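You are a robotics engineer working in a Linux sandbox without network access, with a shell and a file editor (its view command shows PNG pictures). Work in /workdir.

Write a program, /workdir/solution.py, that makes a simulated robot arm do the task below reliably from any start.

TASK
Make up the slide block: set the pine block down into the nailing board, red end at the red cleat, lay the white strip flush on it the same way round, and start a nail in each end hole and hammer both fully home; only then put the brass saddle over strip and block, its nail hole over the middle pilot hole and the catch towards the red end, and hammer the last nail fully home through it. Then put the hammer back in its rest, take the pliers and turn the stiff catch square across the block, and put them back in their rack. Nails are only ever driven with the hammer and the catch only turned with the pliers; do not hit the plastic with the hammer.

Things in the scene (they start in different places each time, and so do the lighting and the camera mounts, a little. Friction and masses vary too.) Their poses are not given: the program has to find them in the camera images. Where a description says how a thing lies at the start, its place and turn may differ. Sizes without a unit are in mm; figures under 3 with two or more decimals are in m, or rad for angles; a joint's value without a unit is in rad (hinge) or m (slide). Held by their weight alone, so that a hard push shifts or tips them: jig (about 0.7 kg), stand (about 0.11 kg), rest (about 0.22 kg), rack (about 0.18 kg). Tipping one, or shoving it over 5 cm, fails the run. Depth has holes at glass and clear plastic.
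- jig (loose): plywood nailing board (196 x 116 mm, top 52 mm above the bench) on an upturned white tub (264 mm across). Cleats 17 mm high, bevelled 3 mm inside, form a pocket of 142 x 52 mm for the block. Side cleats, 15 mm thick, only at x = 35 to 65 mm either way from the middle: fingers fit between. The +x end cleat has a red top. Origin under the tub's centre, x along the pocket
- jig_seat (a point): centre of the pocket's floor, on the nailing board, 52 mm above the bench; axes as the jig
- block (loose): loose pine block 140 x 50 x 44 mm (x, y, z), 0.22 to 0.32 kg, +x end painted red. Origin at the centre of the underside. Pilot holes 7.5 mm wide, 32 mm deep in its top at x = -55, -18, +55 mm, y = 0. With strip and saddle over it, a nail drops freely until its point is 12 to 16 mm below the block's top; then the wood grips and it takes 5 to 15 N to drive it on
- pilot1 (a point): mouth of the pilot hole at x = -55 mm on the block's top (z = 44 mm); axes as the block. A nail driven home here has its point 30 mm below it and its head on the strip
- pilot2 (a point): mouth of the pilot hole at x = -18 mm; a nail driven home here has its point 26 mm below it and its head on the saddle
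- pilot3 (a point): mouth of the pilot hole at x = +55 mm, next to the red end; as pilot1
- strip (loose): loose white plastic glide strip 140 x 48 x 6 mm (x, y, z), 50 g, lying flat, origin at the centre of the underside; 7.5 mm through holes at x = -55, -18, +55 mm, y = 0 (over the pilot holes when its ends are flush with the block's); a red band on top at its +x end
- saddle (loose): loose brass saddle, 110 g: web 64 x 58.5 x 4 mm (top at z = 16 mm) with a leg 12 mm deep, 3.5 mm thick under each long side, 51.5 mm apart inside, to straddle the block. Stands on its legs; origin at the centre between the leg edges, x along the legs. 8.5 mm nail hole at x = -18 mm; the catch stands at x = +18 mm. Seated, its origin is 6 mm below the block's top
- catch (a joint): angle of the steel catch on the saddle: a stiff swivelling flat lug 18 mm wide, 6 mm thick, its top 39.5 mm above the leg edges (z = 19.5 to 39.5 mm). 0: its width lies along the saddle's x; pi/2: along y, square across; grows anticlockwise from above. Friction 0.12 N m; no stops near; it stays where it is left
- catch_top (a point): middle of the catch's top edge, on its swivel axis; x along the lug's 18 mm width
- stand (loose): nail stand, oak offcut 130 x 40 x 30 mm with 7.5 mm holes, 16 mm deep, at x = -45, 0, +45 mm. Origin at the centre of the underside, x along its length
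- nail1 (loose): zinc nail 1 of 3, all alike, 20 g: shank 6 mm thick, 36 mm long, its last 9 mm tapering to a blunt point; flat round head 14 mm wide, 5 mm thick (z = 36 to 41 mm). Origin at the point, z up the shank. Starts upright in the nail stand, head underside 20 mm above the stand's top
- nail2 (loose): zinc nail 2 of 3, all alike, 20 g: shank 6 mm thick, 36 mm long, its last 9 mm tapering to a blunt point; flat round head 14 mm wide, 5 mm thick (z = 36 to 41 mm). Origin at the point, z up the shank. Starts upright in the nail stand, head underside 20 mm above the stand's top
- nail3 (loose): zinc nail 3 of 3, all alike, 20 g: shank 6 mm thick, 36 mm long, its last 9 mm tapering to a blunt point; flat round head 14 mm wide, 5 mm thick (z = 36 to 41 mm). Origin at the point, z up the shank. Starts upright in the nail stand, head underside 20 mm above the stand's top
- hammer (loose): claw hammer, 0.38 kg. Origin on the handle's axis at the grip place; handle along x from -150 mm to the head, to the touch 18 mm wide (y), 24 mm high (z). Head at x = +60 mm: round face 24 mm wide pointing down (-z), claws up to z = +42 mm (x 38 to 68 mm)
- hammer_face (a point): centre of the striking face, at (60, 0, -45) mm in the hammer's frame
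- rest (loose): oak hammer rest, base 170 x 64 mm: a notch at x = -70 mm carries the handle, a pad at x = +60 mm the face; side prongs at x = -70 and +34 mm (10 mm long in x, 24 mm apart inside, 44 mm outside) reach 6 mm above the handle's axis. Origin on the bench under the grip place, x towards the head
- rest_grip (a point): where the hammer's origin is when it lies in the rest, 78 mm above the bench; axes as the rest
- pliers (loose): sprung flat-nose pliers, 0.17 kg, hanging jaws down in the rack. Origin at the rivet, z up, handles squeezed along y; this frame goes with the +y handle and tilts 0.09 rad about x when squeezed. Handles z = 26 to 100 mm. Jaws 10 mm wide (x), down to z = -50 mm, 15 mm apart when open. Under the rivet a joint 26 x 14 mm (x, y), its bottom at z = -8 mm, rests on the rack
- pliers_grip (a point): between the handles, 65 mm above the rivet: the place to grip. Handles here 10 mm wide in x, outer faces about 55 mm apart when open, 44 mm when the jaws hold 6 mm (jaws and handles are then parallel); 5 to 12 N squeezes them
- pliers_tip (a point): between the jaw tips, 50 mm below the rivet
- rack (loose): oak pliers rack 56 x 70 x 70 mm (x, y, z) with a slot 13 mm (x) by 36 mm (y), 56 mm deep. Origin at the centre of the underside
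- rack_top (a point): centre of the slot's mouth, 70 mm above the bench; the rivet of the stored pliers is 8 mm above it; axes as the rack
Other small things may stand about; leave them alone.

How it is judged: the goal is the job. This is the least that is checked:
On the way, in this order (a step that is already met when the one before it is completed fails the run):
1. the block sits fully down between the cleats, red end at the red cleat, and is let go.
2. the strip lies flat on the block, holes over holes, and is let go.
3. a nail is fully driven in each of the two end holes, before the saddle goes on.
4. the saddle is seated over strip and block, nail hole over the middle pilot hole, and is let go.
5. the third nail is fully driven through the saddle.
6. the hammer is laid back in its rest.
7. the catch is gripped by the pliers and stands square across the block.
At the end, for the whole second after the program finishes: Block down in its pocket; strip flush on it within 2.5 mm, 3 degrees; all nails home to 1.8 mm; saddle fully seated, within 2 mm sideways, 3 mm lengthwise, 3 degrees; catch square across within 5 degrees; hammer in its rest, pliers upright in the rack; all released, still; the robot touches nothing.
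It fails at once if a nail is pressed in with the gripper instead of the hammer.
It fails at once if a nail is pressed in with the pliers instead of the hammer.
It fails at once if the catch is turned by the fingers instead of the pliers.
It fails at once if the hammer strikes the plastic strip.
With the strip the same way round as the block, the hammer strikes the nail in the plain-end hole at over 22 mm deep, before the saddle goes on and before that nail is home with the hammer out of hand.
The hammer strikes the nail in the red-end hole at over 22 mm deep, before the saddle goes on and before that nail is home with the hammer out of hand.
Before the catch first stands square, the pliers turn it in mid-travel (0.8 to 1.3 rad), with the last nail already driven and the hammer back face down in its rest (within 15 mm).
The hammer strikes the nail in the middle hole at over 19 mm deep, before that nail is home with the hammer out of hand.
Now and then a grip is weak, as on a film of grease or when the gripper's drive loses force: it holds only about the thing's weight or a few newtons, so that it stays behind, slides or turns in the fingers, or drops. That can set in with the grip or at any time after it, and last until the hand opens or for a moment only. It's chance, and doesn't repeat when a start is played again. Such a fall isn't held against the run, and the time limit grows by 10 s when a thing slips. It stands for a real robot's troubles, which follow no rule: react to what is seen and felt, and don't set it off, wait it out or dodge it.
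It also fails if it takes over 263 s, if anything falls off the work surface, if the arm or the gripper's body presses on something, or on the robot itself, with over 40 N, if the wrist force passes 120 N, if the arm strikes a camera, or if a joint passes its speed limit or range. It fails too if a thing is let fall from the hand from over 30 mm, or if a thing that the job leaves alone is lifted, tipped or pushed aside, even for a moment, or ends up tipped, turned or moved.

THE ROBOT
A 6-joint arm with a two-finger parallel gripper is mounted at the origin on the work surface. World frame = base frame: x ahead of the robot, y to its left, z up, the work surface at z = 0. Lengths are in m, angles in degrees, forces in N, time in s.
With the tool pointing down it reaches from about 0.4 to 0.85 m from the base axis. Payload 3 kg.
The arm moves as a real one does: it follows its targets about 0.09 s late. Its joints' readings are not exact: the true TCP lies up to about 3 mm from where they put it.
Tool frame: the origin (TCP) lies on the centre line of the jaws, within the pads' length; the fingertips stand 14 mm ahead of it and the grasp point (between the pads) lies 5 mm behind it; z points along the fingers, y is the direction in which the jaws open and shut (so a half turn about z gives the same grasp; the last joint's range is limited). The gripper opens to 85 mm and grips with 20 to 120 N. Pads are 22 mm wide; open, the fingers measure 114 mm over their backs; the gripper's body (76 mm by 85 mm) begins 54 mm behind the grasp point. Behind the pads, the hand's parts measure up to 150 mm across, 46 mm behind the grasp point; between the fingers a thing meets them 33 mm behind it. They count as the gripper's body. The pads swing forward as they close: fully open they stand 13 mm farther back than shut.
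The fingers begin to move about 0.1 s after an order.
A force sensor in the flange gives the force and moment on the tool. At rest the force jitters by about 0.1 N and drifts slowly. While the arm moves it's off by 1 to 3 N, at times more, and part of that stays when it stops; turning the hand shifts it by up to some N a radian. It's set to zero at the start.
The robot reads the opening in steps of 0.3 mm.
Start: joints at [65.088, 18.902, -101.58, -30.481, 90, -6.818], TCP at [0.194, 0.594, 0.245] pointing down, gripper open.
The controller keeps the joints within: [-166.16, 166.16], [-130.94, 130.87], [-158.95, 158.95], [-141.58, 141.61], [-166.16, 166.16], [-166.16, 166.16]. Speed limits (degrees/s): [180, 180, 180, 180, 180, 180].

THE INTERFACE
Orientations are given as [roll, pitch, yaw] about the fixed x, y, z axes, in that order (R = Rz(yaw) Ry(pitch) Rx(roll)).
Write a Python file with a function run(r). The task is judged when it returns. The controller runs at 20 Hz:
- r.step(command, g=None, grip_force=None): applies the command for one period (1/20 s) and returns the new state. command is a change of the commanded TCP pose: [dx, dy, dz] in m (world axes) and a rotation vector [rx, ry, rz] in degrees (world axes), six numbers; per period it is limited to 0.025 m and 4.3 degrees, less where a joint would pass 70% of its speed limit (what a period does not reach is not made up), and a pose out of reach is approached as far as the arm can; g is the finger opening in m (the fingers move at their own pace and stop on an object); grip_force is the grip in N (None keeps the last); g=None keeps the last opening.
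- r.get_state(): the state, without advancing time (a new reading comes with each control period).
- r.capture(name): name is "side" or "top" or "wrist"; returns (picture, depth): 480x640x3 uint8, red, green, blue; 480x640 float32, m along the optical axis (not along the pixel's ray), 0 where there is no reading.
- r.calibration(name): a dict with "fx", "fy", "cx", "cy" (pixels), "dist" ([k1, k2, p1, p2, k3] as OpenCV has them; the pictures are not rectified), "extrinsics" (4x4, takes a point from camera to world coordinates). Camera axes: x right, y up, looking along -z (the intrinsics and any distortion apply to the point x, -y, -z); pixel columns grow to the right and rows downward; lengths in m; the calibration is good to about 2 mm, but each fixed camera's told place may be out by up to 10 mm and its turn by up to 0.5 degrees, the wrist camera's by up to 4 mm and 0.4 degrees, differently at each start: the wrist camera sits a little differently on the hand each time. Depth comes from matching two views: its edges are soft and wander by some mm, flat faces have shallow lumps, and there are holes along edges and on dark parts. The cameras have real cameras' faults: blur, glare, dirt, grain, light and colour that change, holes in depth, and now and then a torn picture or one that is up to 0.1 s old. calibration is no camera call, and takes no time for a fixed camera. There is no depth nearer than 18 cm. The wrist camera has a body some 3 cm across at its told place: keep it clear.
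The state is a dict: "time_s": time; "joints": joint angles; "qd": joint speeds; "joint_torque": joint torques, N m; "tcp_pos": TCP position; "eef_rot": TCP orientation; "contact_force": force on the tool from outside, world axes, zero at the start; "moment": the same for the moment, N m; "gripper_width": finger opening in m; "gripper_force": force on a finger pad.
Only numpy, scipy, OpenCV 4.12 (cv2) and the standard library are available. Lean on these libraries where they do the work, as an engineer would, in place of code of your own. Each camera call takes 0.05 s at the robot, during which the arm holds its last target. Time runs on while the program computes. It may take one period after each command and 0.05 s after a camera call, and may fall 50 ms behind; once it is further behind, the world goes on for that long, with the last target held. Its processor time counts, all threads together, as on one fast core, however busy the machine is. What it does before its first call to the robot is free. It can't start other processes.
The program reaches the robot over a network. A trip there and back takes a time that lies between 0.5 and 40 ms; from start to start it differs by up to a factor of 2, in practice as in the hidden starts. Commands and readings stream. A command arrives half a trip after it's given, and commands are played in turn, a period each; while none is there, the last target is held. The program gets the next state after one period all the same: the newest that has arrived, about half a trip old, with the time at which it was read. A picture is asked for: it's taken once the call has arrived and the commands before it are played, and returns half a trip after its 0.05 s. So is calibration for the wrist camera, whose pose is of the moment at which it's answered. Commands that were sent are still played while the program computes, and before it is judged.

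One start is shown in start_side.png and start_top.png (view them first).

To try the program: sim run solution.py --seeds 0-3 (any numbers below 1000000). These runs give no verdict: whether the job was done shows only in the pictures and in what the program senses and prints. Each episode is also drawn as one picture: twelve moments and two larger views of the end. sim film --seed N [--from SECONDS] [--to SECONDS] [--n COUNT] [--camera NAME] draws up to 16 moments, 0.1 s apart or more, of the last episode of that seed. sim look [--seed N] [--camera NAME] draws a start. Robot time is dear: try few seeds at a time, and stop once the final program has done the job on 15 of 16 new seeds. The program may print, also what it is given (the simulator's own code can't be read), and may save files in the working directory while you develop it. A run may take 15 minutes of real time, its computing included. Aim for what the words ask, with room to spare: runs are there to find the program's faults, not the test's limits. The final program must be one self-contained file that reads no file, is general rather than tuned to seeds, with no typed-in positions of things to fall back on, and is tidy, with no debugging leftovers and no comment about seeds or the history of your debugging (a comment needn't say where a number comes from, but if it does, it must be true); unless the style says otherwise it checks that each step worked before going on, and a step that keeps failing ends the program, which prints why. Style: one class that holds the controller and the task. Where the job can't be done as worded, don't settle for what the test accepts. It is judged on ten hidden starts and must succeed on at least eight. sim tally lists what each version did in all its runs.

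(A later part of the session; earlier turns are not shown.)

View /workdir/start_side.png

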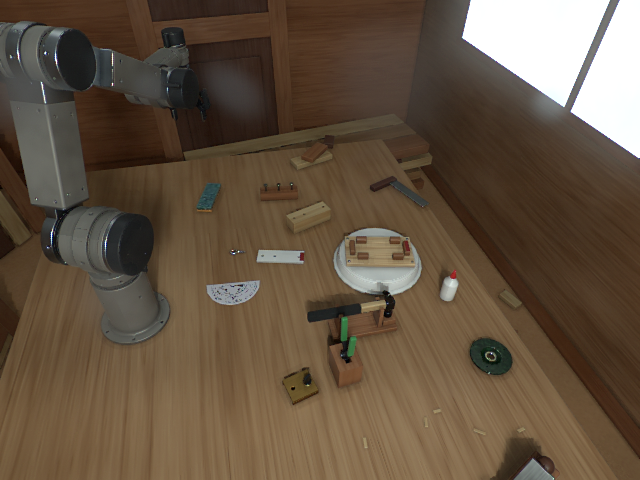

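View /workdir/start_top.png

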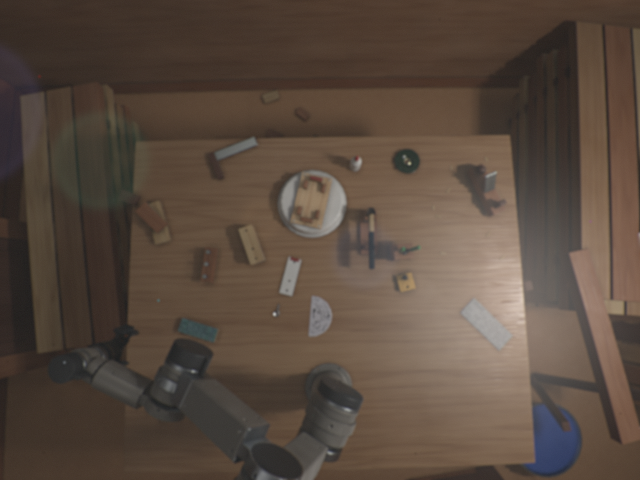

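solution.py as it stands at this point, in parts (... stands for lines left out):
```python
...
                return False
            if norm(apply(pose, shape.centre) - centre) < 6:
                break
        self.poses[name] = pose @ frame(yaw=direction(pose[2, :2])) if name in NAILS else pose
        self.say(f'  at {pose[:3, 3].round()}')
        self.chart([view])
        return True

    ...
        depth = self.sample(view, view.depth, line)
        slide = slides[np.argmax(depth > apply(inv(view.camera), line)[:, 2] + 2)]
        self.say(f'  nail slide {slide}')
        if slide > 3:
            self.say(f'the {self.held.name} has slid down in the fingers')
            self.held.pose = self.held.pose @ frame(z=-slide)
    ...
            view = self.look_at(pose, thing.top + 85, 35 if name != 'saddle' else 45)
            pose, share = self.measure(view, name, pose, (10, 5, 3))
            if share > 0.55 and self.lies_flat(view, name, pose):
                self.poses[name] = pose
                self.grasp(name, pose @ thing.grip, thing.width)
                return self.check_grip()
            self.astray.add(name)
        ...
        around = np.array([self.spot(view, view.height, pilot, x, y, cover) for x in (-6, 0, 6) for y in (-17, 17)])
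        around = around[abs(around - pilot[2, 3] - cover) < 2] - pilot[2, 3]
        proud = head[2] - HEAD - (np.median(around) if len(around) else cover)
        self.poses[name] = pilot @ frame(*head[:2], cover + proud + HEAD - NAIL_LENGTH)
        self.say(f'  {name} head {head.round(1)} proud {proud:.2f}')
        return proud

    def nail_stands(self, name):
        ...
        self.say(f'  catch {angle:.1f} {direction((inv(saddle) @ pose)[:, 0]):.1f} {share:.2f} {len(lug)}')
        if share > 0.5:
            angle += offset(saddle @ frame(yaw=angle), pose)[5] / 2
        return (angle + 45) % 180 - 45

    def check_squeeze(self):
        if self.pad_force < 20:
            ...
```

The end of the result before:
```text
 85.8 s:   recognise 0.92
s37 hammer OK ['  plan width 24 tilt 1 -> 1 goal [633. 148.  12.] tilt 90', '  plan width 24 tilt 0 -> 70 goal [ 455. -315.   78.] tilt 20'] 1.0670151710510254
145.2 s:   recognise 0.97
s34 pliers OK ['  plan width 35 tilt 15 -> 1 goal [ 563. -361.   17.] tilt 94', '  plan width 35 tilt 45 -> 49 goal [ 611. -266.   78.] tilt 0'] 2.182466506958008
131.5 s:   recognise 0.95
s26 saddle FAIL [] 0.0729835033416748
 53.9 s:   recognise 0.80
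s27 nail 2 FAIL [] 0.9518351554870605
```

```bash
cd /workdir && cp solution.py dev/v2_debug.py && python3 - <<'E'
import sys,re;sys.path.insert(0,'dev')
import ed
from ed import *
ed.s=re.sub(r"\n *self\.say\(f'  .*","",ed.s)
rep("if slide > 3:","if slide > 4.5:")
rep('''        self.poses[name] = pose
        self.assembled.add(name)
''','''        self.say(f'the {name} lies flat, {miss:.1f} mm from its place')
        self.poses[name] = pose
        self.assembled.add(name)
''')
rep('''        self.poses[name] = pilot @ frame(*head[:2], cover + proud + HEAD - NAIL_LENGTH)
''','''        self.poses[name] = pilot @ frame(*head[:2], cover + proud + HEAD - NAIL_LENGTH)
        self.say(f'{name} stands {max(proud, 0):.1f} mm proud')
''')
rep('''        return (angle + 45) % 180 - 45
''','''        angle = (angle + 45) % 180 - 45
        self.say(f'the catch stands at {angle:.1f} degrees')
        return angle
''')
save()
E
python3 -m pyflakes solution.py 2>/dev/null; awk 'length>120{print FILENAME": "FNR": "length}' solution.py; wc -l solution.py; sed -n 165,300p solution.py
```

```bash
cd /workdir && sed -n 690,1130p solution.py
```

```bash
cd /workdir && sed -n 1130,1620p solution.py
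```

```text
solution.py: 244: 121
solution.py: 907: 127
solution.py: 913: 121
solution.py: 1447: 135
solution.py: 1456: 124
1565 solution.py
        return None
    q3 = -np.degrees(np.arccos(cosine))
    q2 = direction((up, out)) - direction((UPPER_ARM + FOREARM * cosine, FOREARM * np.sqrt(1 - cosine ** 2)))
    q = np.array([q1, q2, q3, lean - q2 + q3, q5 + 90, q6])
    return q if np.all(abs(q) < JOINT_RANGE - 2) else None


def fingertip(width):
    """How far the fingertips stand ahead of the TCP; they swing on links 57.5 mm long."""
    return np.sqrt(57.5 ** 2 - (width / 2 - 5.5) ** 2) - 43.2


def finger_points(opening, width):
    """The room that the fingers take as they close from the opening to the width."""
    tip, pad = -fingertip(width), opening / 2
    one = np.vstack([grid((-11, -4, 4, 11), np.linspace(width / 2, pad + 8, 6), (tip, tip + 8)),
                     grid((-13, 0, 13), (pad + 15,), (tip + 20,)),
                     grid((-14, 0, 14), (pad + 22, pad + 30), (tip + 44,))])
    return np.vstack([one, one * (1, -1, 1)])


def body_points(hand, q, opening):
    """Points, in the world, around the gripper's body, the camera and the arm's wrist."""
    knuckle = 58 + 0.2 * opening
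    around = np.vstack([grid((-18, 0, 18), np.linspace(-knuckle, knuckle, 9), (50, 75)),
                        grid((60, 78, 96), (-20, 0, 20), (110, 145)),
                        *(circle(86 if z < 160 else 104, z)[::2, :3] for z in range(59, 260, 20))])
    link = apply(wrist_pose(q), grid((0,), (0,), np.linspace(0, WRIST, 9)))
    under = np.vstack([link + shift for shift in grid((-40, 0, 40), (-40, 0, 40), (-60,))])
    return np.vstack([apply(hand, around), under])


# ------------------------------------------------------------------------------------- things

PILOTS = (-55, -18, 55)
POCKET_FLOOR, BLOCK_TOP, NAIL_LENGTH, HEAD, PLIERS_SPREAD = 52, 44, 41, 5, 62
CLEATS = [(15, 46, x, 0) for x in (-78.5, 78.5)] + [(30, 15, x, y) for x in (-50, 50) for y in (-33.5, 33.5)]
FACE = frame(60, 0, -45)
X_AXIS, Y_AXIS, Z_AXIS = np.eye(3)

# shape: the solid.  size, top, edges, holes: its flat top.  grip, width, force: the usual grasp.
# holds: (jaw axis, width, places) of the grasps that can be used on it however it lies.
# spare_holds: those good only for laying it down.  rests: (pitch, roll) in which it can be let go
# on the bench, to stay so or to tip on to the nearest face.
NAIL = Record(
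    shape=solid(((14, 14, 5), frame(z=38.5), 7), ((6, 6, 30), frame(z=21), 3), ((4, 4, 6), frame(z=3), 2)),
    top=41, edges=circle(14, 41), grip=frame(z=28 + fingertip(14)), width=14, force=30,
    holds=[(frame(yaw=turn)[:3, 1], 14, [(0, 0, 38.5)]) for turn in (0, 45, 90, 135)],
    spare_holds=[(Y_AXIS, 6, [(0, 0, 23), (0, 0, 12)])], rests=[(81, 0)])
THINGS = {
    'jig': Record(
        shape=solid(((264, 264, 8), frame(z=4), 132), ((246, 246, 14), frame(z=15), 123),
                    ((236, 236, 18), frame(z=31), 118), ((196, 116, 12), frame(z=46), 0),
                    *(((length, width, 17), frame(x, y, 60.5), 0) for length, width, x, y in CLEATS)),
        size=(196, 116), top=52,
        edges=np.vstack([rectangle(196, 116, 52, step=4),
                         *(rectangle(length, width, 69, x, y) for length, width, x, y in CLEATS)])),
    'stand': Record(shape=solid(((130, 40, 30), frame(z=15), 0)),
                    size=(130, 40), top=30, edges=rectangle(130, 40, 30)),
    'rack': Record(shape=solid(((56, 70, 70), frame(z=35), 0)),
                   size=(56, 70), top=70, edges=rectangle(56, 70, 70)),
    'rest': Record(shape=solid(((170, 64, 14), frame(-5, 0, 7), 0), ((36, 40, 19), frame(60, 0, 23.5), 0),
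                               ((10, 44, 52), frame(-70, 0, 40), 0),
                               *(((10, 10, 70), frame(x, y, 49), 0) for x in (-70, 34) for y in (-17, 17)))),
    'block': Record(
        shape=solid(((140, 50, 44), frame(z=22), 0)), size=(140, 50), top=44, edges=rectangle(140, 50, 44),
        holes=np.vstack([circle(7.5, 44, x, True) for x in PILOTS]),
        grip=frame(z=16 + fingertip(50)), width=50, force=50,
        holds=[(Y_AXIS, 50, [(x, 0, z) for x in (0, -45, 45) for z in (22, 8, 36)]),
               (Z_AXIS, 44, [(x, y, 22) for x in (0, -45, 45) for y in (0, -14, 14)])],
        rests=[(0, roll) for roll in (0, 38, -38, 90, -90, 125, -125)]),
    'strip': Record(
        shape=solid(((140, 48, 6), frame(z=3), 0)), size=(140, 48), top=6, edges=rectangle(140, 48, 6),
        holes=np.vstack([circle(7.5, 6, x, True) for x in PILOTS]),
        grip=frame(z=1 + fingertip(48)), width=48, force=30,
        holds=[(Y_AXIS, 48, [(x, 0, z) for x in (0, -25, 25, -60, 60) for z in (4.5, 1.5)])],
        rests=[(0, 0), (65, 0), (-65, 0)]),
    'saddle': Record(
        shape=solid(((64, 58.5, 4), frame(z=14), 0), ((20, 20, 3.5), frame(18, 0, 17.75), 10),
                    ((16, 10, 20), frame(18, 0, 29.5), 5), *(((64, 3.5, 12), frame(0, y, 6), 0) for y in (-27.5, 27.5))),
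        size=(64, 58.5), top=16, edges=rectangle(64, 58.5, 16), holes=circle(8.5, 16, -18, True),
        grip=frame(z=2 + fingertip(58.5)), width=58.5, force=30,
        holds=[(Y_AXIS, 58.5, [(x, 0, 9) for x in (0, -18, 18)]), (X_AXIS, 64, [(0, y, 14) for y in (0, -18, 18)])],
        rests=[(0, 0), (45, 0), (-45, 0), (0, 45), (0, -45), (-90, 0), (0, 90), (0, -90)]),
    'hammer': Record(
        shape=solid(((25, 20, 132), frame(-84, pitch=90), 5), ((22, 18, 68), frame(15, pitch=90), 5),
                    ((24, 23, 28), frame(59.5), 3), ((24, 24, 32), frame(60, 0, -29), 12),
                    ((11, 23, 20), frame(56, 0, 22, pitch=-22), 0), ((7, 24, 20), frame(47, 0, 35, pitch=-55), 0)),
        grip=frame(3), width=18, force=110,
        holds=[(axis, width, [(x, 0, 0) for x in (3, -20, -42)]) for axis, width in ((Y_AXIS, 18), (Z_AXIS, 24))],
        spare_holds=[(X_AXIS, 24, [(60, 0, -33)]),
                     *((axis, width, [(x, 0, 0) for x in (-70, -100, -130)])
                       for axis, width in ((Y_AXIS, 20), (Z_AXIS, 25)))],
        rests=[(0, 90), (0, -90)]),
    'pliers': Record(
        shape=pliers_solid(-5), shut=pliers_solid(3.5), grip=frame(z=70), width=35, force=40,
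        holds=[(Y_AXIS, 35, [(0, 0, z) for z in (70, 55)])], rests=[(94, 0), (-94, 0)],
        spare_holds=[(frame(roll=-5 * side)[:3, 1], 9, [(0, side * (17.6 + 0.087 * z), z) for z in (44, 62, 80)])
                     for side in (1, -1)]),
    'nail 1': NAIL, 'nail 2': NAIL, 'nail 3': NAIL,
}
# For each nail: its hole in the stand, its pilot hole, and the thickness of what it holds down.
NAILS = {'nail 1': (45, 55, 6), 'nail 2': (0, -55, 6), 'nail 3': (-45, -18, 10)}

# Where the wrist camera looks from to find everything: (distance from the base, bearing).
SURVEY = ((560, 38), (580, 4), (540, -32), (450, -15), (680, -15), (680, 20), (450, 25), (540, 60), (540, -55))
# Where it looks for a fallen thing: (distance, bearing) from where that was last known to be.
SEARCH = ((0, 0), (130, 0), (-130, 0), (0, 22), (0, -22), (-130, 25), (-130, -25), (130, 25), (130, -25))
CELL, MAP_CORNER, MAP_SHAPE = 3.0, np.array([-100.0, -900.0]), (400, 600)
SQUARE = np.ones((3, 3), np.uint8)
TRIES = 5


class Mishap(Exception):
    """Something went wrong that another try may put right."""


class SlideBlockMaker:
    def __init__(self, robot):
        cv2.setNumThreads(1)
        self.robot = robot
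        self.opening, self.grip_force = WIDE_OPEN, 40.0
        self.rise = 0.0  # true height less reported height
        self.forces = deque(maxlen=3)
        self.read(robot.get_state())
        self.target = hand_pose(START_JOINTS)
        self.sent = self.turned_at = START_JOINTS
        self.plan = deque([START_JOINTS] * 4, maxlen=4)
        self.load, self.kick = np.zeros(6), np.zeros(6)
        self.lens = self.camera_model('wrist')
        self.mount = inv(self.hand) @ self.lens.pose
        self.ground = np.zeros(MAP_SHAPE, np.float32)  # heights of the things that have no model
        self.sightings, self.poses, self.homes = {}, {}, []
        self.astray, self.assembled, self.driven = set(), {'jig'}, set()
        self.held = self.hammer_at_start = None
        self.side_depth = robot.capture('side')[1]
```

```text
        rack, found = THINGS['rack'], [(0.0, None)]
        tall = view.points[cv2.erode((abs(view.height - 150) < 35).astype(np.uint8), None) > 0][:, :2]
        for blob in self.blobs(abs(cv2.medianBlur(view.height, 5) - rack.top) < 3, 150):
            near = tall[norm(tall - np.median(view.points[blob], 0)[:2], axis=1) < 65]
            if len(near) > 100:
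                centre, sides, angle = cv2.minAreaRect(near)
                if 45 < max(sides) < 90 and min(sides) < 35:
                    pliers, share = self.track(view.points[view.height > 80], THINGS['pliers'].shape,
                                               frame(*centre, 78, angle + 90 * (sides[0] > sides[1])), (0, 1, 5),
                                               scale=1.5)
                    pose, outline = self.fit_edges(view, at_height(pliers, 0), rack.edges)
                    if share > 0.6 and outline > 0.5:
                        found.append((outline, pose))
        return max(found, key=lambda item: item[0])

    def find_head(self, view, hole, low, high):
        """Centre of the top of a nail's head between two heights above a hole, or None."""
        local = apply(inv(hole), view.points[view.height > hole[2, 3] + low])
        local = local[(norm(local[:, :2], axis=1) < 15) & (local[:, 2] < high)]
        if len(local) < 60:
            return None
        local = local[abs(local[:, 2] - np.percentile(local[:, 2], 70)) < 1.8]
        if len(local) < 40:
            return None
        nail = hole @ frame(*local[:, :2].mean(0), np.median(local[:, 2]) - NAIL_LENGTH)
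        nail, share = self.fit_edges(view, nail, NAIL.edges, (3,), free=(0, 1))
        return apply(inv(hole) @ nail, (0, 0, NAIL_LENGTH)) if share > 0.4 else None

    def recognise(self, view, name):
        """Finds a thing, lying any way, among what the view shows above the known scene."""
        shape, skyline = THINGS[name].shape, self.skyline(name)
        new = view.height > self.widened(skyline, 3)[self.cells(view.points)] + 3.8
        new = cv2.morphologyEx((new & self.sound(view)).astype(np.uint8), cv2.MORPH_OPEN, SQUARE)
        tries = []
        for blob in self.blobs(cv2.dilate(new, SQUARE, iterations=6), 300):
            points = thinned(view.points[blob & (new > 0)], 300)
            for tool in {'hammer', 'pliers'} - {name}:  # these may be some mm from where the survey put them
                points = points[distance(THINGS[tool].shape, apply(inv(self.poses[tool]), points)) > 8]
            whole = not (blob[[0, -1]].any() or blob[:, [0, -1]].any())
            if len(points) > 40 and (whole or shape.span > 100):
                tries += [(self.agreement(view, name, pose, points, skyline, 4.0), pose, points)
                          for pose in self.guesses(name, points)]
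        found = [(0.0, None)]
        for _, pose, points in sorted(tries, key=lambda item: -item[0])[:16]:
            for scale in (3.0, 1.0):
                pose, _ = self.fit_solid(points, shape, pose, scale=scale, rounds=12)
            score = self.agreement(view, name, pose, points, skyline, 1.6)
            sight = view.camera[:3, 3] - pose[:3, 3]
            if name in ('block', 'strip') and pose[:3, 2] @ sight > 0.35 * norm(sight):
                score += 0.15 * np.sign(self.marks(view, name, pose))
            if score > 0.55:
                found.append((score - norm(points.mean(0) - self.poses[name][:3, 3]) / 2000, pose))
        return max(found, key=lambda item: item[0])[1]

    def guesses(self, name, points):
        """Rough poses of a thing that these points may belong to: where it was last seen, and each of
        the 24 ways of lying square with the points' own axes."""
        shape = THINGS[name].shape
        centre, sides, angle = cv2.minAreaRect(points[:, :2].copy())
        if not 0.2 * shape.span < max(sides) < 1.3 * shape.span + 15:
            return []
        lengthwise = np.linalg.eigh(np.cov(points.T))[1][:, 2]
        bases = (frame(yaw=angle), frame(yaw=direction(lengthwise), pitch=-np.degrees(np.arcsin(lengthwise[2]))))
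        poses = [self.poses[name]]
        for base, turn in product(bases, Rotation.create_group('O').as_matrix()):
            pose = base.copy()
            pose[:3, :3] = base[:3, :3] @ turn
            low, high = np.percentile(apply(inv(base), points), (1, 99), axis=0)
            skin = shape.skin[:300] @ turn.T
            shift = (low + high - skin.min(0) - skin.max(0)) / 2
            pose[:3, 3] = apply(base, (*shift[:2], high[2] - skin[:, 2].max()))
            poses.append(pose)
        return poses

    def agreement(self, view, name, pose, points, skyline, tolerance):
        """Share of the points on the thing, less the shares of it in empty air or under the ground."""
        shape = THINGS[name].shape
        on_skin = abs(distance(shape, apply(inv(pose), thinned(points, 300)))) < tolerance
        skin = apply(pose, shape.skin[:300])
        depth = self.sample(view, cv2.erode(view.depth, SQUARE), skin)
        in_air = depth > apply(inv(view.camera), skin)[:, 2] + 2 * tolerance
        buried = skin[:, 2] < skyline[self.cells(skin)] - 2 * tolerance
        return on_skin.mean() - 1.5 * in_air.mean() - buried.mean() - 3 * np.mean(skin[:, 2] < -tolerance)

    def search(self, name):
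        """Looks for a thing that has gone astray, first around where it was last known to be."""
        last = self.poses[name]
        self.opening = WIDE_OPEN
        for out, aside in SEARCH:
            radius = np.clip(norm(last[:2, 3]) + out - 20, 390, 740)
            self.travel(frame(yaw=direction(last[:, 3]) + aside) @ frame(radius, 0, 290), 2.0)
            pose = self.recognise(self.look(), name)
            if pose is not None and self.examine(name, pose):
                return self.say(f'found the {name}, tilted {tilt_of(self.poses[name]):.0f} degrees')
            self.poses[name] = last
        raise Mishap(f'cannot find the {name}')

    def examine(self, name, pose):
        """Measures a thing from close by, until it lies still; returns False if it was something else."""
        shape = THINGS[name].shape
        for _ in range(4):
            self.poses[name], centre = pose, apply(pose, shape.centre)
            target, lean = frame(*centre[:2], apply(pose, shape.skin)[:, 2].max(), direction(centre)), 0
            if name == 'block' and abs(pose[2, 2]) < 0.5:
                # On its side, it shows which face has the holes only to a slanting view.
                target = outwards(frame(*target[:3, 3], direction(pose[:, 2]) + 90))
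                lean = 35 * np.sign(offset(target, self.poses['jig'])[1])
            view = self.look_at(target, max(68, 0.72 * shape.span), 28, lean)
            pose = self.recognise(view, name)
            if pose is None:
                return False
            if norm(apply(pose, shape.centre) - centre) < 6:
                break
        self.poses[name] = pose @ frame(yaw=direction(pose[2, :2])) if name in NAILS else pose
        self.chart([view])
        return True

    # -------------------------------------------------------------------------------- handling

    def grasp(self, name, hand, width):
        """Closes the fingers, from this hand pose, on a thing that is this wide between them."""
        thing, pose = THINGS[name], self.poses[name]
        grip = inv(hand) @ pose
        inside = apply(grip, thing.shape.skin)
        depth = inside[abs(inside[:, 0]) < 20, 2].max() + fingertip(width)
        self.opening = self.clear_opening(name, width)
        self.swing_over(hand @ frame(z=depth + 6))
        if tilt_of(hand) > 3:
            self.move(hand @ frame(z=depth + 6))
            self.settle()
        self.move(hand @ frame(z=4), speed=150 if tilt_of(hand) > 3 else 300)
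        self.settle(0.8)
        if (self.feel([(hand, 20)], 6.0) or 0) > 2.5:
            self.move(hand @ frame(z=depth + 6))
            self.astray.add(name)
            raise Mishap(f'the fingers met something on the way to the {name}')
        self.fingers(width - 14, thing.force)
        if abs(self.width + 1.5 - width) > 4:
            self.fingers(self.clear_opening(name, width))
            self.move(hand @ frame(z=depth + 6))
            self.astray.add(name)
            raise Mishap(f'the fingers missed the {name}')
        grip[[0, 2], 3] = (inv(self.hand) @ pose)[[0, 2], 3]
        self.held = Record(name=name, pose=grip, width=self.width, opening=self.clear_opening(name, width),
                           outline=thing.shape.skin[:400], usual=abs(offset(thing.grip, inv(grip))).max() < 15,
                           seen=False, neck=None, slipped=False)
        self.astray.discard(name)

    @staticmethod
    def clear_opening(name, width):
        return 13 + (PLIERS_SPREAD if (name, width) == ('pliers', THINGS['pliers'].width) else width)

    def let_go(self):
        name = self.held.name
        self.poses[name], self.held = self.hand @ self.held.pose, None
        return name

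    def release(self, extra=0.0):
        """Opens the fingers and draws them back off the thing."""
        held = self.held
        inside = apply(held.pose, held.outline)
        self.let_go()
        self.fingers(held.opening + extra)
        self.move(self.target @ frame(z=inside[abs(inside[:, 0]) < 25, 2].max(initial=0) + 18), acceleration=1200)

    def holding(self, pose):
        """The hand pose that puts the held thing at this pose."""
        return pose @ inv(self.held.pose)

    def check_grip(self):
        """Looks whether the held thing has moved in the fingers, and allows for it if it has."""
        held = self.held
        if held.name == 'pliers':
            self.check_pliers(self.look(twice=False))
        elif held.usual:
            check = (self.check_hammer if held.name == 'hammer' else
                     self.check_nail if held.name in NAILS else self.check_part)
            check(self.look(twice=False))

    def check_part(self, view):
        """Fits the holes and those edges of the part that the fingers leave in plain sight."""
        held, thing = self.held, THINGS[self.held.name]
        edges = np.vstack([thing.edges, thing.holes])
        x, y, _ = apply(held.pose, edges[:, :3]).T
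        edges = edges[(x < thing.size[0] / 2 - 1.5) & ((x > 14) | ((x > -35) & (abs(y) < thing.width / 2 - 7)))]
        pose, share = self.fit_edges(view, view.hand @ held.pose, edges, (3, 2, 1.5), True, (0, 1))
        if held.seen and (share < 0.5 or abs(offset(view.hand @ held.pose, pose)).max() > 1.2):
            self.say(f'the {held.name} seems to have moved in the fingers')
            held.slipped = True
        elif not held.seen and share > 0.5:
            held.pose = inv(view.hand) @ pose
        held.seen = True

    def check_nail(self, view):
        """Tells from where its point shows against the background how far a nail has slid down."""
        slides = np.arange(-5, 16, 0.5)
        line = apply(view.hand @ self.held.pose, grid((0,), (0,), -slides) + (1, 0, 0))
        depth = self.sample(view, view.depth, line)
        slide = slides[np.argmax(depth > apply(inv(view.camera), line)[:, 2] + 2)]
        if slide > 4.5:
            self.say(f'the {self.held.name} has slid down in the fingers')
            self.held.pose = self.held.pose @ frame(z=-slide)

    def check_hammer(self, view):
        """Checks that the bright handle still enters the dark head where it did when it was grasped."""
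        held, along = self.held, np.arange(60, 36, -0.2)
        line = apply(view.hand @ held.pose, grid(along, (-1, 0, 1), (11,))).reshape(3, -1, 3)
        steps = np.gradient(np.log(self.sample(view, view.colour, line)[..., 0].mean(0) + 10))
        if held.neck is None:
            held.neck = along[np.argmax(np.where(abs(along - 45) < 3.5, steps, 0))]
        if steps[abs(along - held.neck) < 0.3].max() < max(0.02, 0.35 * steps[abs(along - held.neck) < 4].max()):
            held.slipped = True
            raise Mishap('the hammer has turned in the fingers')

    def check_pliers(self, view):
        """Fits the squeezed pliers to what stands out from the scene under the fingers."""
        held, shape = self.held, THINGS['pliers'].shut
        points = apply(inv(view.hand), view.points[view.height > self.widened(self.skyline(), 6)[self.cells(view.points)] + 3])
        points = points[(abs(points[:, 1]) < 22) & (norm(points, axis=1) < 170)]
        if len(points) < 150:
            return
        fits = [self.fit_solid(thinned(points, 500), shape, held.pose, (0, 2, 4))]
        if fits[0][1] < 0.75:
            fits += [self.fit_solid(thinned(points, 300), shape, frame(z=-drop, pitch=pitch) @ held.pose, (0, 2, 4), 1.3)
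                     for drop in (0, 12, 24) for pitch in (-25, -10, 0, 10, 25)]
        pose, share = max(fits, key=lambda fit: fit[1])
        if share > 0.6 and norm(apply(pose, (0, 0, -50)) - apply(held.pose, (0, 0, -50))) > 0.8:
            held.pose = pose

    def insert(self, pose, hover, tight, shifts=((0, 0),), force=4.0, slack=2.0):
        """Lowers the held thing from `hover` above a pose, slowly for the first `tight` mm.  If it is
        stopped short, tries the other shifts; at worst it ends resting on whatever is in the way."""
        self.swing_over(raised(self.holding(pose), hover))
        self.check_grip()
        if self.held.slipped:
            hover, tight, shifts = hover + 10, hover + 10, shifts[:1]
        for x, y in (*shifts, (0, 0)) if len(shifts) > 1 else shifts:
            goal = self.holding(displaced(pose, np.r_[levelled(pose)[:3, :2] @ (x, y), 0, 0, 0]))
            self.lift(max(goal[2, 3] + hover - self.target[2, 3], 0))
            self.move(raised(goal, hover), speed=250)
            self.settle(0.4)
            short = self.feel([(raised(goal, max(hover - tight, 0.4)), 12), (raised(goal, 0.4), 25)], force)
            if short is None or short < slack:
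                return True
            hover, tight = min(hover, short + 3), min(tight, 8)
        return False

    def set_down(self, pose):
        """Lowers the held thing to a pose, or until it rests on something, and lets it go."""
        self.travel(raised(self.holding(pose), 12))
        self.feel([(raised(self.holding(pose), -2), 12)])
        self.astray.add(self.held.name)
        self.release()

    # -------------------------------------------------------------------- picking up after a fall

    def grasps(self, name, pose, holds, skyline, wide):
        """The grasps (hand pose, width, cost) that can be made on a thing at this pose."""
        found = []
        for (axis, width, places), side in product(holds, (1, -1)):
            jaws = side * pose[:3, :3] @ axis
            if abs(jaws[2]) > 0.85:
                continue
            upright, opening = np.eye(4), self.clear_opening(name, width)
            across = np.cross(jaws, Z_AXIS) / norm(jaws[:2])
            upright[:3, :3] = np.c_[across, jaws, np.cross(across, jaws)]
            for place, pitch in product(apply(pose, places), (0, -15, 15, -30, 30, -45, 45, -55, 55)):
                hand = frame(*place) @ upright @ frame(pitch=pitch) @ frame(z=fingertip(width) - 13)
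                tips = apply(hand, finger_points(opening, width))
                hand = raised(hand, max(0.9 - np.min(tips[:, 2] - skyline[self.cells(tips)]), 0))
                x, y, z = apply(inv(hand), place)
                aside, _, behind = apply(inv(hand) @ pose, THINGS[name].shape.skin[:600]).T
                fouls = ((behind > 33) & (abs(aside) < 24)) | ((behind > 52) & (abs(aside) < 100))
                if (tilt_of(hand) < 62 and abs(x) < 8 and abs(y) < 2 and z > 2.5 - fingertip(width)
                        and not fouls.any() and self.room(hand, opening, width, skyline, wide)[1] > 2
                        and self.solve(raised(hand, 110)) is not None):
                    found.append((hand, width, tilt_of(hand) + norm(place - apply(pose, places[0])) / 2))
        return found

    def plan_transfer(self, name, pose, goals, holds, skyline, drop=0.0):
        """The easiest (hand pose, width, goal) that takes a thing to one of the (goal, cost) pairs, or
        None.  The fingertips may stop it as much as `drop` above the goal."""
        wide, options = self.widened(skyline, 9), []
        for hand, width, cost in self.grasps(name, pose, holds, skyline, wide):
            grip = inv(pose) @ hand
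            for goal, goal_cost in goals:
                placed = goal @ grip
                if placed[2, 2] > 0.3:
                    turn = 1 - placed[:3, 0] @ hand[:3, 0]
                    options.append((cost + goal_cost + tilt_of(placed) + 10 * turn, hand, width, goal, placed))
        for _, hand, width, goal, placed in sorted(options, key=lambda option: option[0])[:1500]:
            tips, body = self.room(placed, self.clear_opening(name, width), width, skyline, wide)
            if tips > -drop and body > 4 and self.solve(raised(placed, 110)) is not None:
                return hand, width, raised(goal, max(-tips, 0))
        return None

    def take(self, name, hand, width, goal):
        self.grasp(name, hand, width)
        self.lift(15, speed=60)
        return goal

    def bench_places(self, name, rests):
        """Free poses for a thing on the bench, about where the parts lay at the start."""
        shape, wide, places = THINGS[name].shape, self.widened(self.skyline(name), 12), []
        homes = [*self.homes, (self.homes[0] + self.homes[1]) / 2]
        for home, (pitch, roll), turn in product(homes, rests, (0, 30, -30, 60, -60, 90, -90, 135, -135, 180)):
            pose = frame(yaw=direction(home) + turn, pitch=pitch, roll=roll)
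            skin = apply(pose, shape.skin[:400])
            pose[:3, 3] = np.r_[home - apply(pose, shape.centre)[:2], -skin[:, 2].min()]
            if wide[self.cells(skin + pose[:3, 3])].max() < 3:
                places.append(pose)
        return places

    def lay_handier(self, name, goals=()):
        """Lays a thing down in a free place from which it can go to one of the goals, or else as
        nearly upright as one grasp can bring it."""
        thing, skyline, places = THINGS[name], self.skyline(name), []
        for pose in self.bench_places(name, thing.rests):
            cost = 3 * tilt_of(pose) - 15 * pose[:2, 0] @ pose[:2, 3] / norm(pose[:2, 3])
            if goals and self.plan_transfer(name, pose, goals, thing.holds, skyline):
                cost -= 300
            places.append((pose, cost))
        holds = thing.holds + getattr(thing, 'spare_holds', [])
        plan = self.plan_transfer(name, self.poses[name], places, holds, skyline, 9.0)
        if plan is None:
            raise Mishap(f'cannot get a hold on the {name} as it lies')
        self.set_down(self.take(name, *plan))

    def salvage(self, name, goals):
        """Finds a thing and picks it up so that it can go to one of the goals; returns that goal."""
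        for _ in range(3):
            self.search(name)
            plan = self.plan_transfer(name, self.poses[name], goals, THINGS[name].holds, self.skyline(name))
            if plan:
                return self.take(name, *plan)
            self.lay_handier(name, goals)
        raise Mishap(f'cannot bring the {name} back')

    def put_aside(self):
        """Empties the hand after a mishap."""
        name = self.held.name
        if name == 'hammer':
            self.return_hammer()
        elif name == 'pliers':
            self.return_pliers()
        else:
            self.lift(20, speed=80)
            places = [pose for pose in self.bench_places(name, [(0, 0)]) if self.solve(self.holding(pose)) is not None]
            self.set_down(places[0] if places else self.hand @ self.held.pose)

    # --------------------------------------------------------------------------------- the job

    def survey(self):
        scores, views = dict.fromkeys(('jig', 'block', 'strip', 'stand', 'saddle', 'hammer', 'rack'), 0.0), []
        for radius, bearing in SURVEY:
            if len(views) >= 3 and min(scores.values()) > 0:
                break
            self.move(frame(yaw=bearing) @ frame(radius, 0, 390))
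            self.settle(2.0)
            views.append(self.look())
            for name in (name for name in scores if scores[name] < 0.8):
                score, pose = (self.detect_hammer(views[-1]) if name == 'hammer' else
                               self.detect_rack(views[-1]) if name == 'rack' else self.detect(views[-1], name))
                if score > scores[name]:
                    scores[name], self.sightings[name] = score, (views[-1], pose)
        if min(scores.values()) == 0:
            raise Mishap('cannot find the ' + ', '.join(name for name in scores if not scores[name]))
        self.arrange()
        self.chart(views)

    def arrange(self):
        """Works out where everything is from the survey, with the camera where it is now known to sit."""
        for name, (view, pose) in self.sightings.items():
            self.poses[name] = at_height(levelled(view.hand @ self.mount @ inv(view.camera) @ pose), pose[2, 3])
        for name in ('stand', 'rack'):
            self.poses[name] = outwards(self.poses[name])
        self.poses['rest'] = at_height(self.poses['hammer'], 0)
        self.poses['pliers'] = raised(self.poses['rack'], 78)
        for name, (hole, _, _) in NAILS.items():
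            self.poses[name] = self.poses['stand'] @ frame(hole, 0, 14)
        self.homes = [self.poses[name][:2, 3] for name in ('block', 'strip', 'saddle')]
        self.hammer_at_start = self.poses['hammer']

    def calibrate(self):
        """Finds how the camera really sits on the hand, from three views of the strip, and how far
        below it the fingertips are, by feeling for the bench on either side of the strip."""
        strip, shots = outwards(self.poses['strip']), []
        for stance in (frame(-20, 0, 140, -45) @ frame(-20, 60), frame(-20, 0, 140, 45) @ frame(-20, -60),
                       frame(-35, 0, 100)):
            stance = strip @ stance
            self.travel(at_height(stance, max(stance[2, 3], self.safe_height(stance, stance))))
            view = self.look()
            pose, share = self.measure(view, 'strip', self.poses['strip'], (18, 12, 7, 3))
            if share < 0.4:
                raise Mishap('cannot see the strip well enough to calibrate the camera')
            slope = np.linalg.lstsq(np.c_[view.bench[:, :2], np.ones(len(view.bench))], view.bench[:, 2])[0]
            corners = apply(pose, grid((-50, 50), (-50, 50), (6,)))
            corners[:, 2] += (corners[:, :2] - pose[:2, 3]) @ slope[:2]
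            shots.append((view.hand, apply(inv(view.camera), corners)))

        def scatter(change):
            seen = np.array([apply(hand @ displaced(self.mount, change), corners) for hand, corners in shots])
            seen[..., 2] -= seen[..., 2].mean(1, keepdims=True)
            return np.r_[(seen - seen.mean(0)).ravel(), change * (0.01, 0.01, 1, 0.1, 0.1, 0.1)]

        fit = least_squares(scatter, np.zeros(6))
        if abs(fit.fun[:-6]).max() > 0.6:
            raise Mishap('the views of the strip do not agree')
        self.mount = displaced(self.mount, fit.x)
        self.arrange()
        self.poses['strip'], _ = self.measure(self.look(), 'strip', self.poses['strip'], (10, 5, 3))
        self.opening, wide = 62.0, self.widened(self.skyline('strip'), 3)
        for along in (0, -30, 30, -60, 60, -100, 100):
            touching = outwards(self.poses['strip']) @ frame(along, 0, fingertip(self.opening))
            tips, body = self.room(touching, self.opening, self.opening, wide, wide)
            if tips > -1 and body > 5:
                break
        else:
            raise Mishap('there is no room to feel for the bench')
        self.travel(raised(touching, 7))
        short = self.feel([(raised(touching, -8), 7)])
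        if short is None:
            raise Mishap('cannot feel the bench')
        self.mount = raised(self.mount, short - 8)
        self.shift_heights(8 - short)

    def review(self):
        """Measures the jig afresh; what has been built on it moves with it."""
        view = self.look_at(self.poses['jig'], 165)
        jig, share = self.measure(view, 'jig', self.poses['jig'], (10, 5, 3))
        if share < 0.45:
            share, jig = self.detect(view, 'jig')
            if jig is None:
                raise Mishap('cannot make out the jig')
        moved = jig @ inv(self.poses['jig'])
        if len(self.assembled) == 1 or abs(offset(self.poses['jig'], jig)).max() > 0.5:
            for name in self.assembled:
                self.poses[name] = moved @ self.poses[name]
        return view

    def pick(self, name):
```

```text
    def pick(self, name):
        """Picks up the block, the strip or the saddle, standing it up again first if it has fallen."""
        thing, had_fallen = THINGS[name], name in self.astray
        for _ in range(4):
            if name in self.astray:
                self.search(name)
                if tilt_of(self.poses[name]) < 3:
                    self.poses[name] = levelled(self.poses[name])
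            pose, skyline = self.poses[name], self.skyline(name)
            tips, body = self.room(pose @ thing.grip, thing.width + 13, thing.width, skyline, self.widened(skyline, 6))
            if tilt_of(pose) > 3 or body < -3 or tips < -0.5:
                self.lay_handier(name)
                continue
            if had_fallen:
                self.review()
            view = self.look_at(pose, thing.top + 85, 35 if name != 'saddle' else 45)
            pose, share = self.measure(view, name, pose, (10, 5, 3))
            if share > 0.55 and self.lies_flat(view, name, pose):
                self.poses[name] = pose
                self.grasp(name, pose @ thing.grip, thing.width)
                return self.check_grip()
            self.astray.add(name)
        raise Mishap(f'cannot stand the {name} up')

    def inspect(self, name, seat, tolerance):
        """Checks that a part just let go lies flat, with its ends within the tolerance of its seat."""
        thing = THINGS[name]
        view = self.look_at(seat, thing.top + 85, 35 if name != 'saddle' else 45)
        if name == 'block':
            self.poses['jig'], _ = self.measure(view, 'jig', self.poses['jig'])
            seat = raised(self.poses['jig'], POCKET_FLOOR)
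        pose, share = self.measure(view, name, seat)
        ends = grid((-0.4 * thing.size[0], 0.4 * thing.size[0]), (0,), (0,))
        miss = norm(apply(pose, ends) - apply(seat, ends), axis=1).max()
        if share < 0.55 or miss > tolerance or not self.lies_flat(view, name, pose) or self.marks(view, name, pose) < 0:
            self.astray.add(name)
            raise Mishap(f'the {name} does not sit right')
        self.say(f'the {name} lies flat, {miss:.1f} mm from its place')
        self.poses[name] = pose
        self.assembled.add(name)

    def place_block(self):
        if 'block' not in self.astray:
            self.chart([self.review()])
        self.pick('block')
        seat = raised(self.poses['jig'], POCKET_FLOOR)
        self.insert(seat, 19, 7, ((0, 0), (-1.3, 0), (1.3, 0), (0, -1.3), (0, 1.3)), slack=10)
        self.release()
        self.inspect('block', seat, 2.5)

    def place_strip(self):
        self.pick('strip')
        seat = raised(self.poses['block'], BLOCK_TOP)
        self.insert(seat, 3, 3)
        self.release()
        self.inspect('strip', seat, 1.1)

    def place_saddle(self):
        view, block = self.review(), self.poses['block']
        outline, share = self.fit_edges(view, block, rectangle(140, 50, BLOCK_TOP + 2), (5, 3), free=(1, 5))
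        if share > 0.6:
            # The strip hides the block's edge and adds to the outline, so both estimates count.
            self.poses['block'] = displaced(block, difference(block, outline) / 2)
        self.pick('saddle')
        seat = raised(self.poses['block'], BLOCK_TOP - 6)
        self.insert(seat, 14, 10, ((0, 0), (0, 0.7), (0, -0.7), (0, 1.4), (0, -1.4), (0, 2.1), (0, -2.1)),
                    slack=4.5)
        self.release()
        self.inspect('saddle', seat, 1.7)

    def pilot(self, name):
        """The mouth of a nail's pilot hole."""
        return self.poses['block'] @ frame(NAILS[name][1], 0, BLOCK_TOP)

    def nail_proud(self, view, name):
        """How far a nail in its pilot hole still has to go, or None if it is not there."""
        pilot, cover = self.pilot(name), NAILS[name][2]
        head = self.find_head(view, pilot, cover + 3, cover + 30)
        if head is None or norm(head[:2]) > 6.5:
            return None
        around = np.array([self.spot(view, view.height, pilot, x, y, cover) for x in (-6, 0, 6) for y in (-17, 17)])
        around = around[abs(around - pilot[2, 3] - cover) < 2] - pilot[2, 3]
        proud = head[2] - HEAD - (np.median(around) if len(around) else cover)
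        self.poses[name] = pilot @ frame(*head[:2], cover + proud + HEAD - NAIL_LENGTH)
        self.say(f'{name} stands {max(proud, 0):.1f} mm proud')
        return proud

    def nail_stands(self, name):
        proud = self.nail_proud(self.look_at(self.pilot(name), 100, 55), name)
        if proud is not None:
            self.astray.discard(name)
            self.assembled.add(name)
        return proud is not None

    def pick_nail(self, name):
        """Takes a nail from the stand; returns False if it is not there."""
        view = self.look_at(self.poses['stand'], 125)
        stand, share = self.measure(view, 'stand', self.poses['stand'], (10, 5, 3))
        if share < 0.5:
            return False
        self.poses['stand'] = stand
        hole = stand @ frame(NAILS[name][0], 0, 14)
        head = self.find_head(view, hole, 34, 46)
        if head is None:
            return False
        # The pads straighten a nail that leans sideways, but not one that leans along the stand.
        lean = np.degrees(np.arctan2(head[0], 34)) if abs(head[0]) > 1.5 else 0
        self.poses[name] = hole @ frame(head[0], 0, NAIL_LENGTH, pitch=lean) @ frame(z=-NAIL_LENGTH)
        self.grasp(name, hole @ frame(head[0]) @ NAIL.grip, NAIL.width)
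        self.lift(20, speed=80)
        return True

    def insert_nail(self, goal, hover, tight, slack):
        shifts = ((0, 0), (-2.5, 0), (2.5, 0), (0, -2.2), (0, 2.2), (-5, 0), (5, 0), (-7.5, 0), (7.5, 0))
        if not self.insert(goal, hover, tight, shifts, 2.5, slack):
            raise Mishap(f'the {self.held.name} does not find its hole')

    def start_nail(self, name):
        """Stands a nail in its hole, no deeper than it drops by itself."""
        near = norm(self.poses[name][:2, 3] - self.pilot(name)[:2, 3]) < 60
        if name in self.astray and near and self.nail_stands(name):
            return
        by_stand = norm(self.poses[name][:2, 3] - self.poses['stand'][:2, 3]) < 120
        if not (by_stand and self.pick_nail(name)):
            # A fallen nail is held askew, so it goes back into the stand for a proper grip.
            hole = self.poses['stand'] @ frame(NAILS[name][0], 0, 14)
            goals = [(hole @ frame(z=z, yaw=turn), 3 * z) for z in (1, 4) for turn in range(0, 360, 30)]
            self.insert_nail(self.salvage(name, goals), 19, 12, 6)
            self.release()
            if not self.pick_nail(name):
                self.astray.add(name)
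                raise Mishap(f'the {name} does not stand in the stand')
        cover = NAILS[name][2]
        self.insert_nail(self.pilot(name) @ frame(z=-13.5), cover + 16, cover + 9, 5)
        self.release(12)
        if not self.nail_stands(name):
            self.astray.add(name)
            raise Mishap(f'the {name} does not stand in its hole')

    def hammer_rests(self):
        """Measures the rest, and the hammer if it is there; returns whether it lies in it properly."""
        view = self.look_at(self.poses['rest'] @ frame(-10), 200, 25)
        shape, seat = THINGS['hammer'].shape, raised(self.poses['rest'], 78)
        hammer, share = self.track(view.points[view.height > 85.5], shape, seat, (0, 1, 3, 5))
        others = view.points[abs(view.height - 45) < 41]
        others = others[distance(shape, apply(inv(hammer), others)) > 2.5]
        rest, rest_share = self.track(others, THINGS['rest'].shape, self.poses['rest'], (0, 1, 5))
        if rest_share < 0.6:
            raise Mishap('cannot make out the hammer rest')
        self.poses['rest'] = rest
        x, y, _, roll, _, turn = offset(rest, hammer)
        claws = self.find_claws(view, hammer)
        if share < 0.75 or abs(x) > 12 or abs(y) > 5 or abs(roll) > 10 or abs(turn) > 4 or not claws:
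            self.astray.add('hammer')
            return False
        self.poses['hammer'] = levelled(hammer)
        self.astray.discard('hammer')
        return True

    def find_claws(self, view, hammer):
        """Whether the claws stand straight up and the handle lies at its height."""
        claws = apply(inv(hammer), view.points[view.height > 108])
        claws = claws[norm(claws[:, :2] - (48, 0), axis=1) < 35]
        handle = [self.spot(view, view.height, hammer, x, 0, 12) for x in (-60, -30, 0, 25)]
        return len(claws) > 30 and abs(claws[:, 1].mean()) < 5 and abs(np.median(handle) - 89.5) < 2.5

    def rest_hammer(self):
        """Makes sure that the hammer lies in its rest, fetching it from wherever it has fallen."""
        fetched = False
        for _ in range(4):
            if self.hammer_rests():
                return fetched
            seat, fetched = raised(self.poses['rest'], 78), True
            goal = self.salvage('hammer', [(seat @ frame(roll=roll), 3 * abs(roll))
                                           for roll in (0, -20, 20, -28, 28, -36, 36, -45, 45)])
            self.insert(goal, 26, 26)
            self.release()
        raise Mishap('the hammer does not lie in its rest')

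    def take_hammer(self):
        if self.rest_hammer():
            self.review()
            self.hammer_rests()
        self.grasp('hammer', self.poses['hammer'] @ THINGS['hammer'].grip, 18)
        self.check_grip()
        self.lift(12, speed=60)
        self.wait(0.15)
        self.check_grip()

    def drive(self, name):
        """Hammers a nail home, a few mm a blow, and looks at it from beside the hammer."""
        pilot, cover = self.pilot(name), NAILS[name][2]
        for harder in (0, 0.8, 1.6):
            x, y, z = offset(pilot, self.poses[name])[:3]
            proud = z + NAIL_LENGTH - HEAD - cover
            home = self.holding(pilot @ frame(x / 2 + 1, y / 2, cover + HEAD) @ inv(FACE))
            self.swing_over(raised(home, proud + 17))
            self.check_grip()
            for gap in (*np.arange(proud - 4, 0, -4), -1.5 - harder, -2 - harder):
                self.move(raised(home, max(gap, -2) + 21), acceleration=3000)
                self.wait(0.1)
                self.check_grip()
                self.move(raised(home, gap), acceleration=5000)
                self.wait(0.15)
            self.lift(22, acceleration=3000)
            self.travel(home @ frame(0, 45, 45), 2.0)
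            proud = self.nail_proud(self.look(), name)
            if proud is None:
                raise Mishap(f'cannot see the {name} in its hole')
            if proud < 0.7:
                return self.driven.add(name)
        raise Mishap(f'the {name} does not go home')

    def hammer_nails(self, *names):
        if not self.driven.issuperset(names):
            self.take_hammer()
            for name in names:
                if name not in self.driven:
                    self.drive(name)
            self.return_hammer()
        self.rest_hammer()

    def hammer_from_side(self):
        """How the hammer hangs in the fingers, by the side camera.  That camera's error of place is
        taken from where it saw the hammer at the start."""
        lens, shape = self.camera_model('side'), THINGS['hammer'].shape

        def cloud(depth):
            points = cv2.transform(lens.rays * cv2.medianBlur(depth, 3)[..., None] * 1000, lens.pose[:3])[depth > 0]
            return points[norm(points - self.poses['rest'][:3, 3], axis=1) < 400]

        first, start = cloud(self.side_depth), self.hammer_at_start
        bench = np.median(first[abs(first[:, 2]) < 20, 2])
        first[:, 2] -= bench
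        seen, _ = self.track(first[first[:, 2] > 65], shape, start, (0, 1, 2), 25, 2.5)
        points = cloud(self.robot.capture('side')[1]) + start[:3, 3] - seen[:3, 3] - bench * Z_AXIS
        points = apply(inv(self.hand), points[points[:, 2] > self.widened(self.skyline(), 15)[self.cells(points)] + 8])
        x, y, z = points.T
        points = points[(abs(y) < 22) & (abs(x) < 190) & (z < 160) & ((abs(x) > 24) | (z < -20))
                        & ((z < 45) | (x < -52))]
        if len(points) < 40:
            return self.held.pose
        gripped = inv(THINGS['hammer'].grip)
        fits = [self.fit_solid(thinned(points, 300), shape, frame(z=-3, pitch=pitch) @ gripped, (0, 2, 4), 2.5)
                for pitch in range(-25, 70, 13)]
        pose, share = max(fits, key=lambda fit: fit[1])
        return pose if share > 0.6 else self.held.pose

    def return_hammer(self):
        seat = raised(self.poses['rest'], 78)
        if not self.held.slipped:
            self.insert(seat, 21, 6, ((0, 0), (0, 2.5), (0, -2.5)), slack=4)
        elif norm(self.holding(seat)[:3, 3] - self.target[:3, 3]) < 20:
            # It has hardly left the rest, and slides back into it between the loosened fingers.
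            self.fingers(THINGS['hammer'].width + 1)
            self.move(self.holding(seat), speed=50)
        else:
            self.level_hammer(seat)
        self.release()

    def level_hammer(self, seat):
        """Lays a hammer that hangs head down in its rest: sets the rim of its face on the pad, then
        lets it turn level in a light grip.  If it hangs steeply, the hand leans back to begin with."""
        held, skin, rim = self.held, THINGS['hammer'].shape.skin[:400], frame(70, 0, -45)
        held.outline = np.vstack([apply(frame(z=-8, pitch=pitch), skin) for pitch in (0, 25, 50)])
        self.lift(max(230 - self.target[2, 3], 0))
        lean = 0.0
        for _ in range(3):
            self.travel(seat @ frame(35, 0, 105, pitch=-lean), 2.0)
            held.pose = self.hammer_from_side()
            sag, before = offset(np.eye(4), held.pose)[4], lean
            lean = np.clip(sag - 30, lean, 30)
            if lean < before + 3:
                break
        pivot = inv(held.pose)[:3, 3]

        def hand_at(share):
            hammer = seat @ frame(-1) @ rim @ frame(pitch=share * max(sag - lean, 0)) @ inv(rim)
            return frame(*apply(hammer, pivot), direction(seat[:, 0]), -share * lean)

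        self.move(at_height(hand_at(1), self.target[2, 3]))
        self.move(raised(hand_at(1), 16), speed=150)
        self.settle()
        self.feel([(raised(hand_at(1), -3), 15)], 2.5)
        self.fingers(THINGS['hammer'].width - 0.6)
        self.feel([(hand_at(share), 30) for share in np.linspace(1, 0, 6)], 25.0)
        held.pose, held.outline = inv(self.hand) @ seat, skin

    def pliers_stand(self):
        """Measures the rack; returns whether the pliers stand upright in it."""
        view = self.look_at(self.poses['rack'], 225, 60)
        rack, share = self.measure(view, 'rack', self.poses['rack'], (10, 5, 3))
        if share < 0.4:
            raise Mishap('cannot make out the rack')
        self.poses['rack'], stored = rack, raised(rack, 78)
        pose, share = self.track(view.points[view.height > 75], THINGS['pliers'].shape, stored, (0, 1, 2, 3, 4))
        change = offset(stored, pose)
        if share < 0.6 or abs(change[2]) > 4 or abs(change[:2]).max() > 9 or abs(change[3:]).max() > 9:
            self.astray.add('pliers')
            return False
        self.poses['pliers'] = pose
        self.astray.discard('pliers')
        return True

    def rack_pliers(self):
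        """Makes sure that the pliers stand in their rack, fetching them from wherever they have fallen."""
        fetched = False
        for _ in range(3):
            if self.pliers_stand():
                return fetched
            stored, fetched = raised(self.poses['rack'], 78), True
            self.return_pliers(self.salvage('pliers', [(stored @ frame(yaw=turn), 0) for turn in (0, 180)]))
        raise Mishap('the pliers do not stand in their rack')

    def return_pliers(self, stored=None):
        if stored is None:
            stored = raised(self.poses['rack'], 78)
            stored = stored if self.held.usual else stored @ frame(yaw=180 * ((self.hand @ self.held.pose)[:2, 0] @ stored[:2, 0] < 0))
        self.opening = THINGS['pliers'].width - 14
        self.insert(stored, 46, 9, [(x, 0) for x in (0, -2, 2, -4, 4, -6, 6, -8, 8)], 3.0, 4)
        self.release()

    def catch_angle(self):
        """Looks straight down on the catch; also measures the saddle afresh."""
        saddle = self.poses['saddle']
        if self.held:
            self.travel(frame(*apply(saddle, (18, 0, 0))[:2], self.target[2, 3], direction(self.target[:, 0])) @ frame(-65))
            view = self.look()
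        else:
            view = self.look_at(saddle @ frame(18), 112, 65)
        measured, share = self.measure(view, 'saddle', saddle)
        if share > 0.55:
            saddle = self.poses['saddle'] = measured
        lug = apply(inv(saddle), view.points[abs(view.height - saddle[2, 3] - 39) < 3])
        lug = lug[norm(lug[:, :2] - (18, 0), axis=1) < 13, :2]
        if len(lug) < 60:
            raise Mishap('cannot see the catch')
        angle = direction(np.linalg.eigh(np.cov(lug.T))[1][:, 1])
        pose, share = self.fit_edges(view, saddle @ frame(18, yaw=angle), rectangle(18, 6, 39.5, step=0.5), (2.5, 2))
        if share > 0.5:
            angle += offset(saddle @ frame(yaw=angle), pose)[5] / 2
        angle = (angle + 45) % 180 - 45
        self.say(f'the catch stands at {angle:.1f} degrees')
        return angle

    def check_squeeze(self):
        if self.pad_force < 20:
            raise Mishap('the grip is too weak to work the pliers')

    def twist(self, angle):
        """Grips the catch, which stands at this angle, with the pliers and turns it square."""
        pliers, held = THINGS['pliers'], self.held
        swivel = self.poses['saddle'] @ frame(18, 0, 73)
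        self.swing_over(raised(self.holding(swivel @ frame(yaw=angle)), 19))
        self.check_grip()
        self.check_squeeze()
        start = self.holding(swivel @ frame(yaw=angle))
        self.move(raised(start, 19), speed=200)
        self.fingers(54)
        self.settle(0.5)
        if (self.feel([(start, 25)]) or 0) > 8:
            self.fingers(pliers.width - 14)
            self.lift(10)
            raise Mishap('the pliers do not go over the catch')
        self.fingers(pliers.width - 14, 50)
        if self.width > pliers.width + 2.5 and self.pad_force > 20:
            # Before the catch yields, saddle and block take up their play and the pliers wind up.
            end = 90 + 3.5 * np.sign(90 - angle) - np.clip(offset(self.poses['jig'], self.poses['saddle'])[5], -2, 2)
            self.follow(lambda u: self.holding(swivel @ frame(z=0.7, yaw=angle + (end - angle) * u)))
            self.wait(0.3)
        for _ in range(3):
            down = self.target
            self.fingers(54)
            self.lift(19, speed=80)
            self.wait(0.1)
            self.fingers(pliers.width - 14, pliers.force)
            if self.width < pliers.width + 2.5:
                return
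            self.check_squeeze()
            # The jaws still hold the catch, so the pliers stayed behind: take a fresh grip where they stand.
            self.say('the pliers have slid down in the fingers')
            self.fingers(held.opening - 8)
            self.move(raised(down, -3), speed=80)
            self.fingers(pliers.width - 14)
        raise Mishap('the pliers do not come off the catch')

    def turn_catch(self):
        if 'pliers' in self.astray and self.rack_pliers():
            self.review()
        angle = self.catch_angle()
        if abs(angle - 90) > 3:
            self.rack_pliers()
            self.grasp('pliers', self.poses['pliers'] @ THINGS['pliers'].grip, THINGS['pliers'].width)
            self.lift(48, speed=120)
            for _ in range(4):
                self.twist(angle)
                angle = self.catch_angle()
                if abs(angle - 90) <= 2.8:
                    break
            else:
                raise Mishap('the catch does not turn square')
            self.return_pliers()
        self.rack_pliers()

    def attempt(self, what, step, *arguments):
        """Tries a step until it works; returns False if it keeps failing."""
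        for _ in range(TRIES):
            try:
                if self.held:
                    self.put_aside()
                step(*arguments)
                self.say(f'{what}: done')
                return True
            except Mishap as mishap:
                self.say(f'{what}: {mishap}')
        self.say(f'giving up: {what} has failed {TRIES} times')
        return False

    def run(self):
        steps = (('finding the things', self.survey),
                 ('calibrating', self.calibrate),
                 ('setting the block', self.place_block),
                 ('laying the strip', self.place_strip),
                 ('starting the red end nail', self.start_nail, 'nail 1'),
                 ('starting the plain end nail', self.start_nail, 'nail 2'),
                 ('hammering the end nails', self.hammer_nails, 'nail 1', 'nail 2'),
                 ('seating the saddle', self.place_saddle),
                 ('starting the middle nail', self.start_nail, 'nail 3'),
                 ('hammering the middle nail', self.hammer_nails, 'nail 3'),
                 ('turning the catch', self.turn_catch))
        if all(self.attempt(*step) for step in steps):
            self.say('the slide block is made up')


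def run(r):
    SlideBlockMaker(r).run()
```

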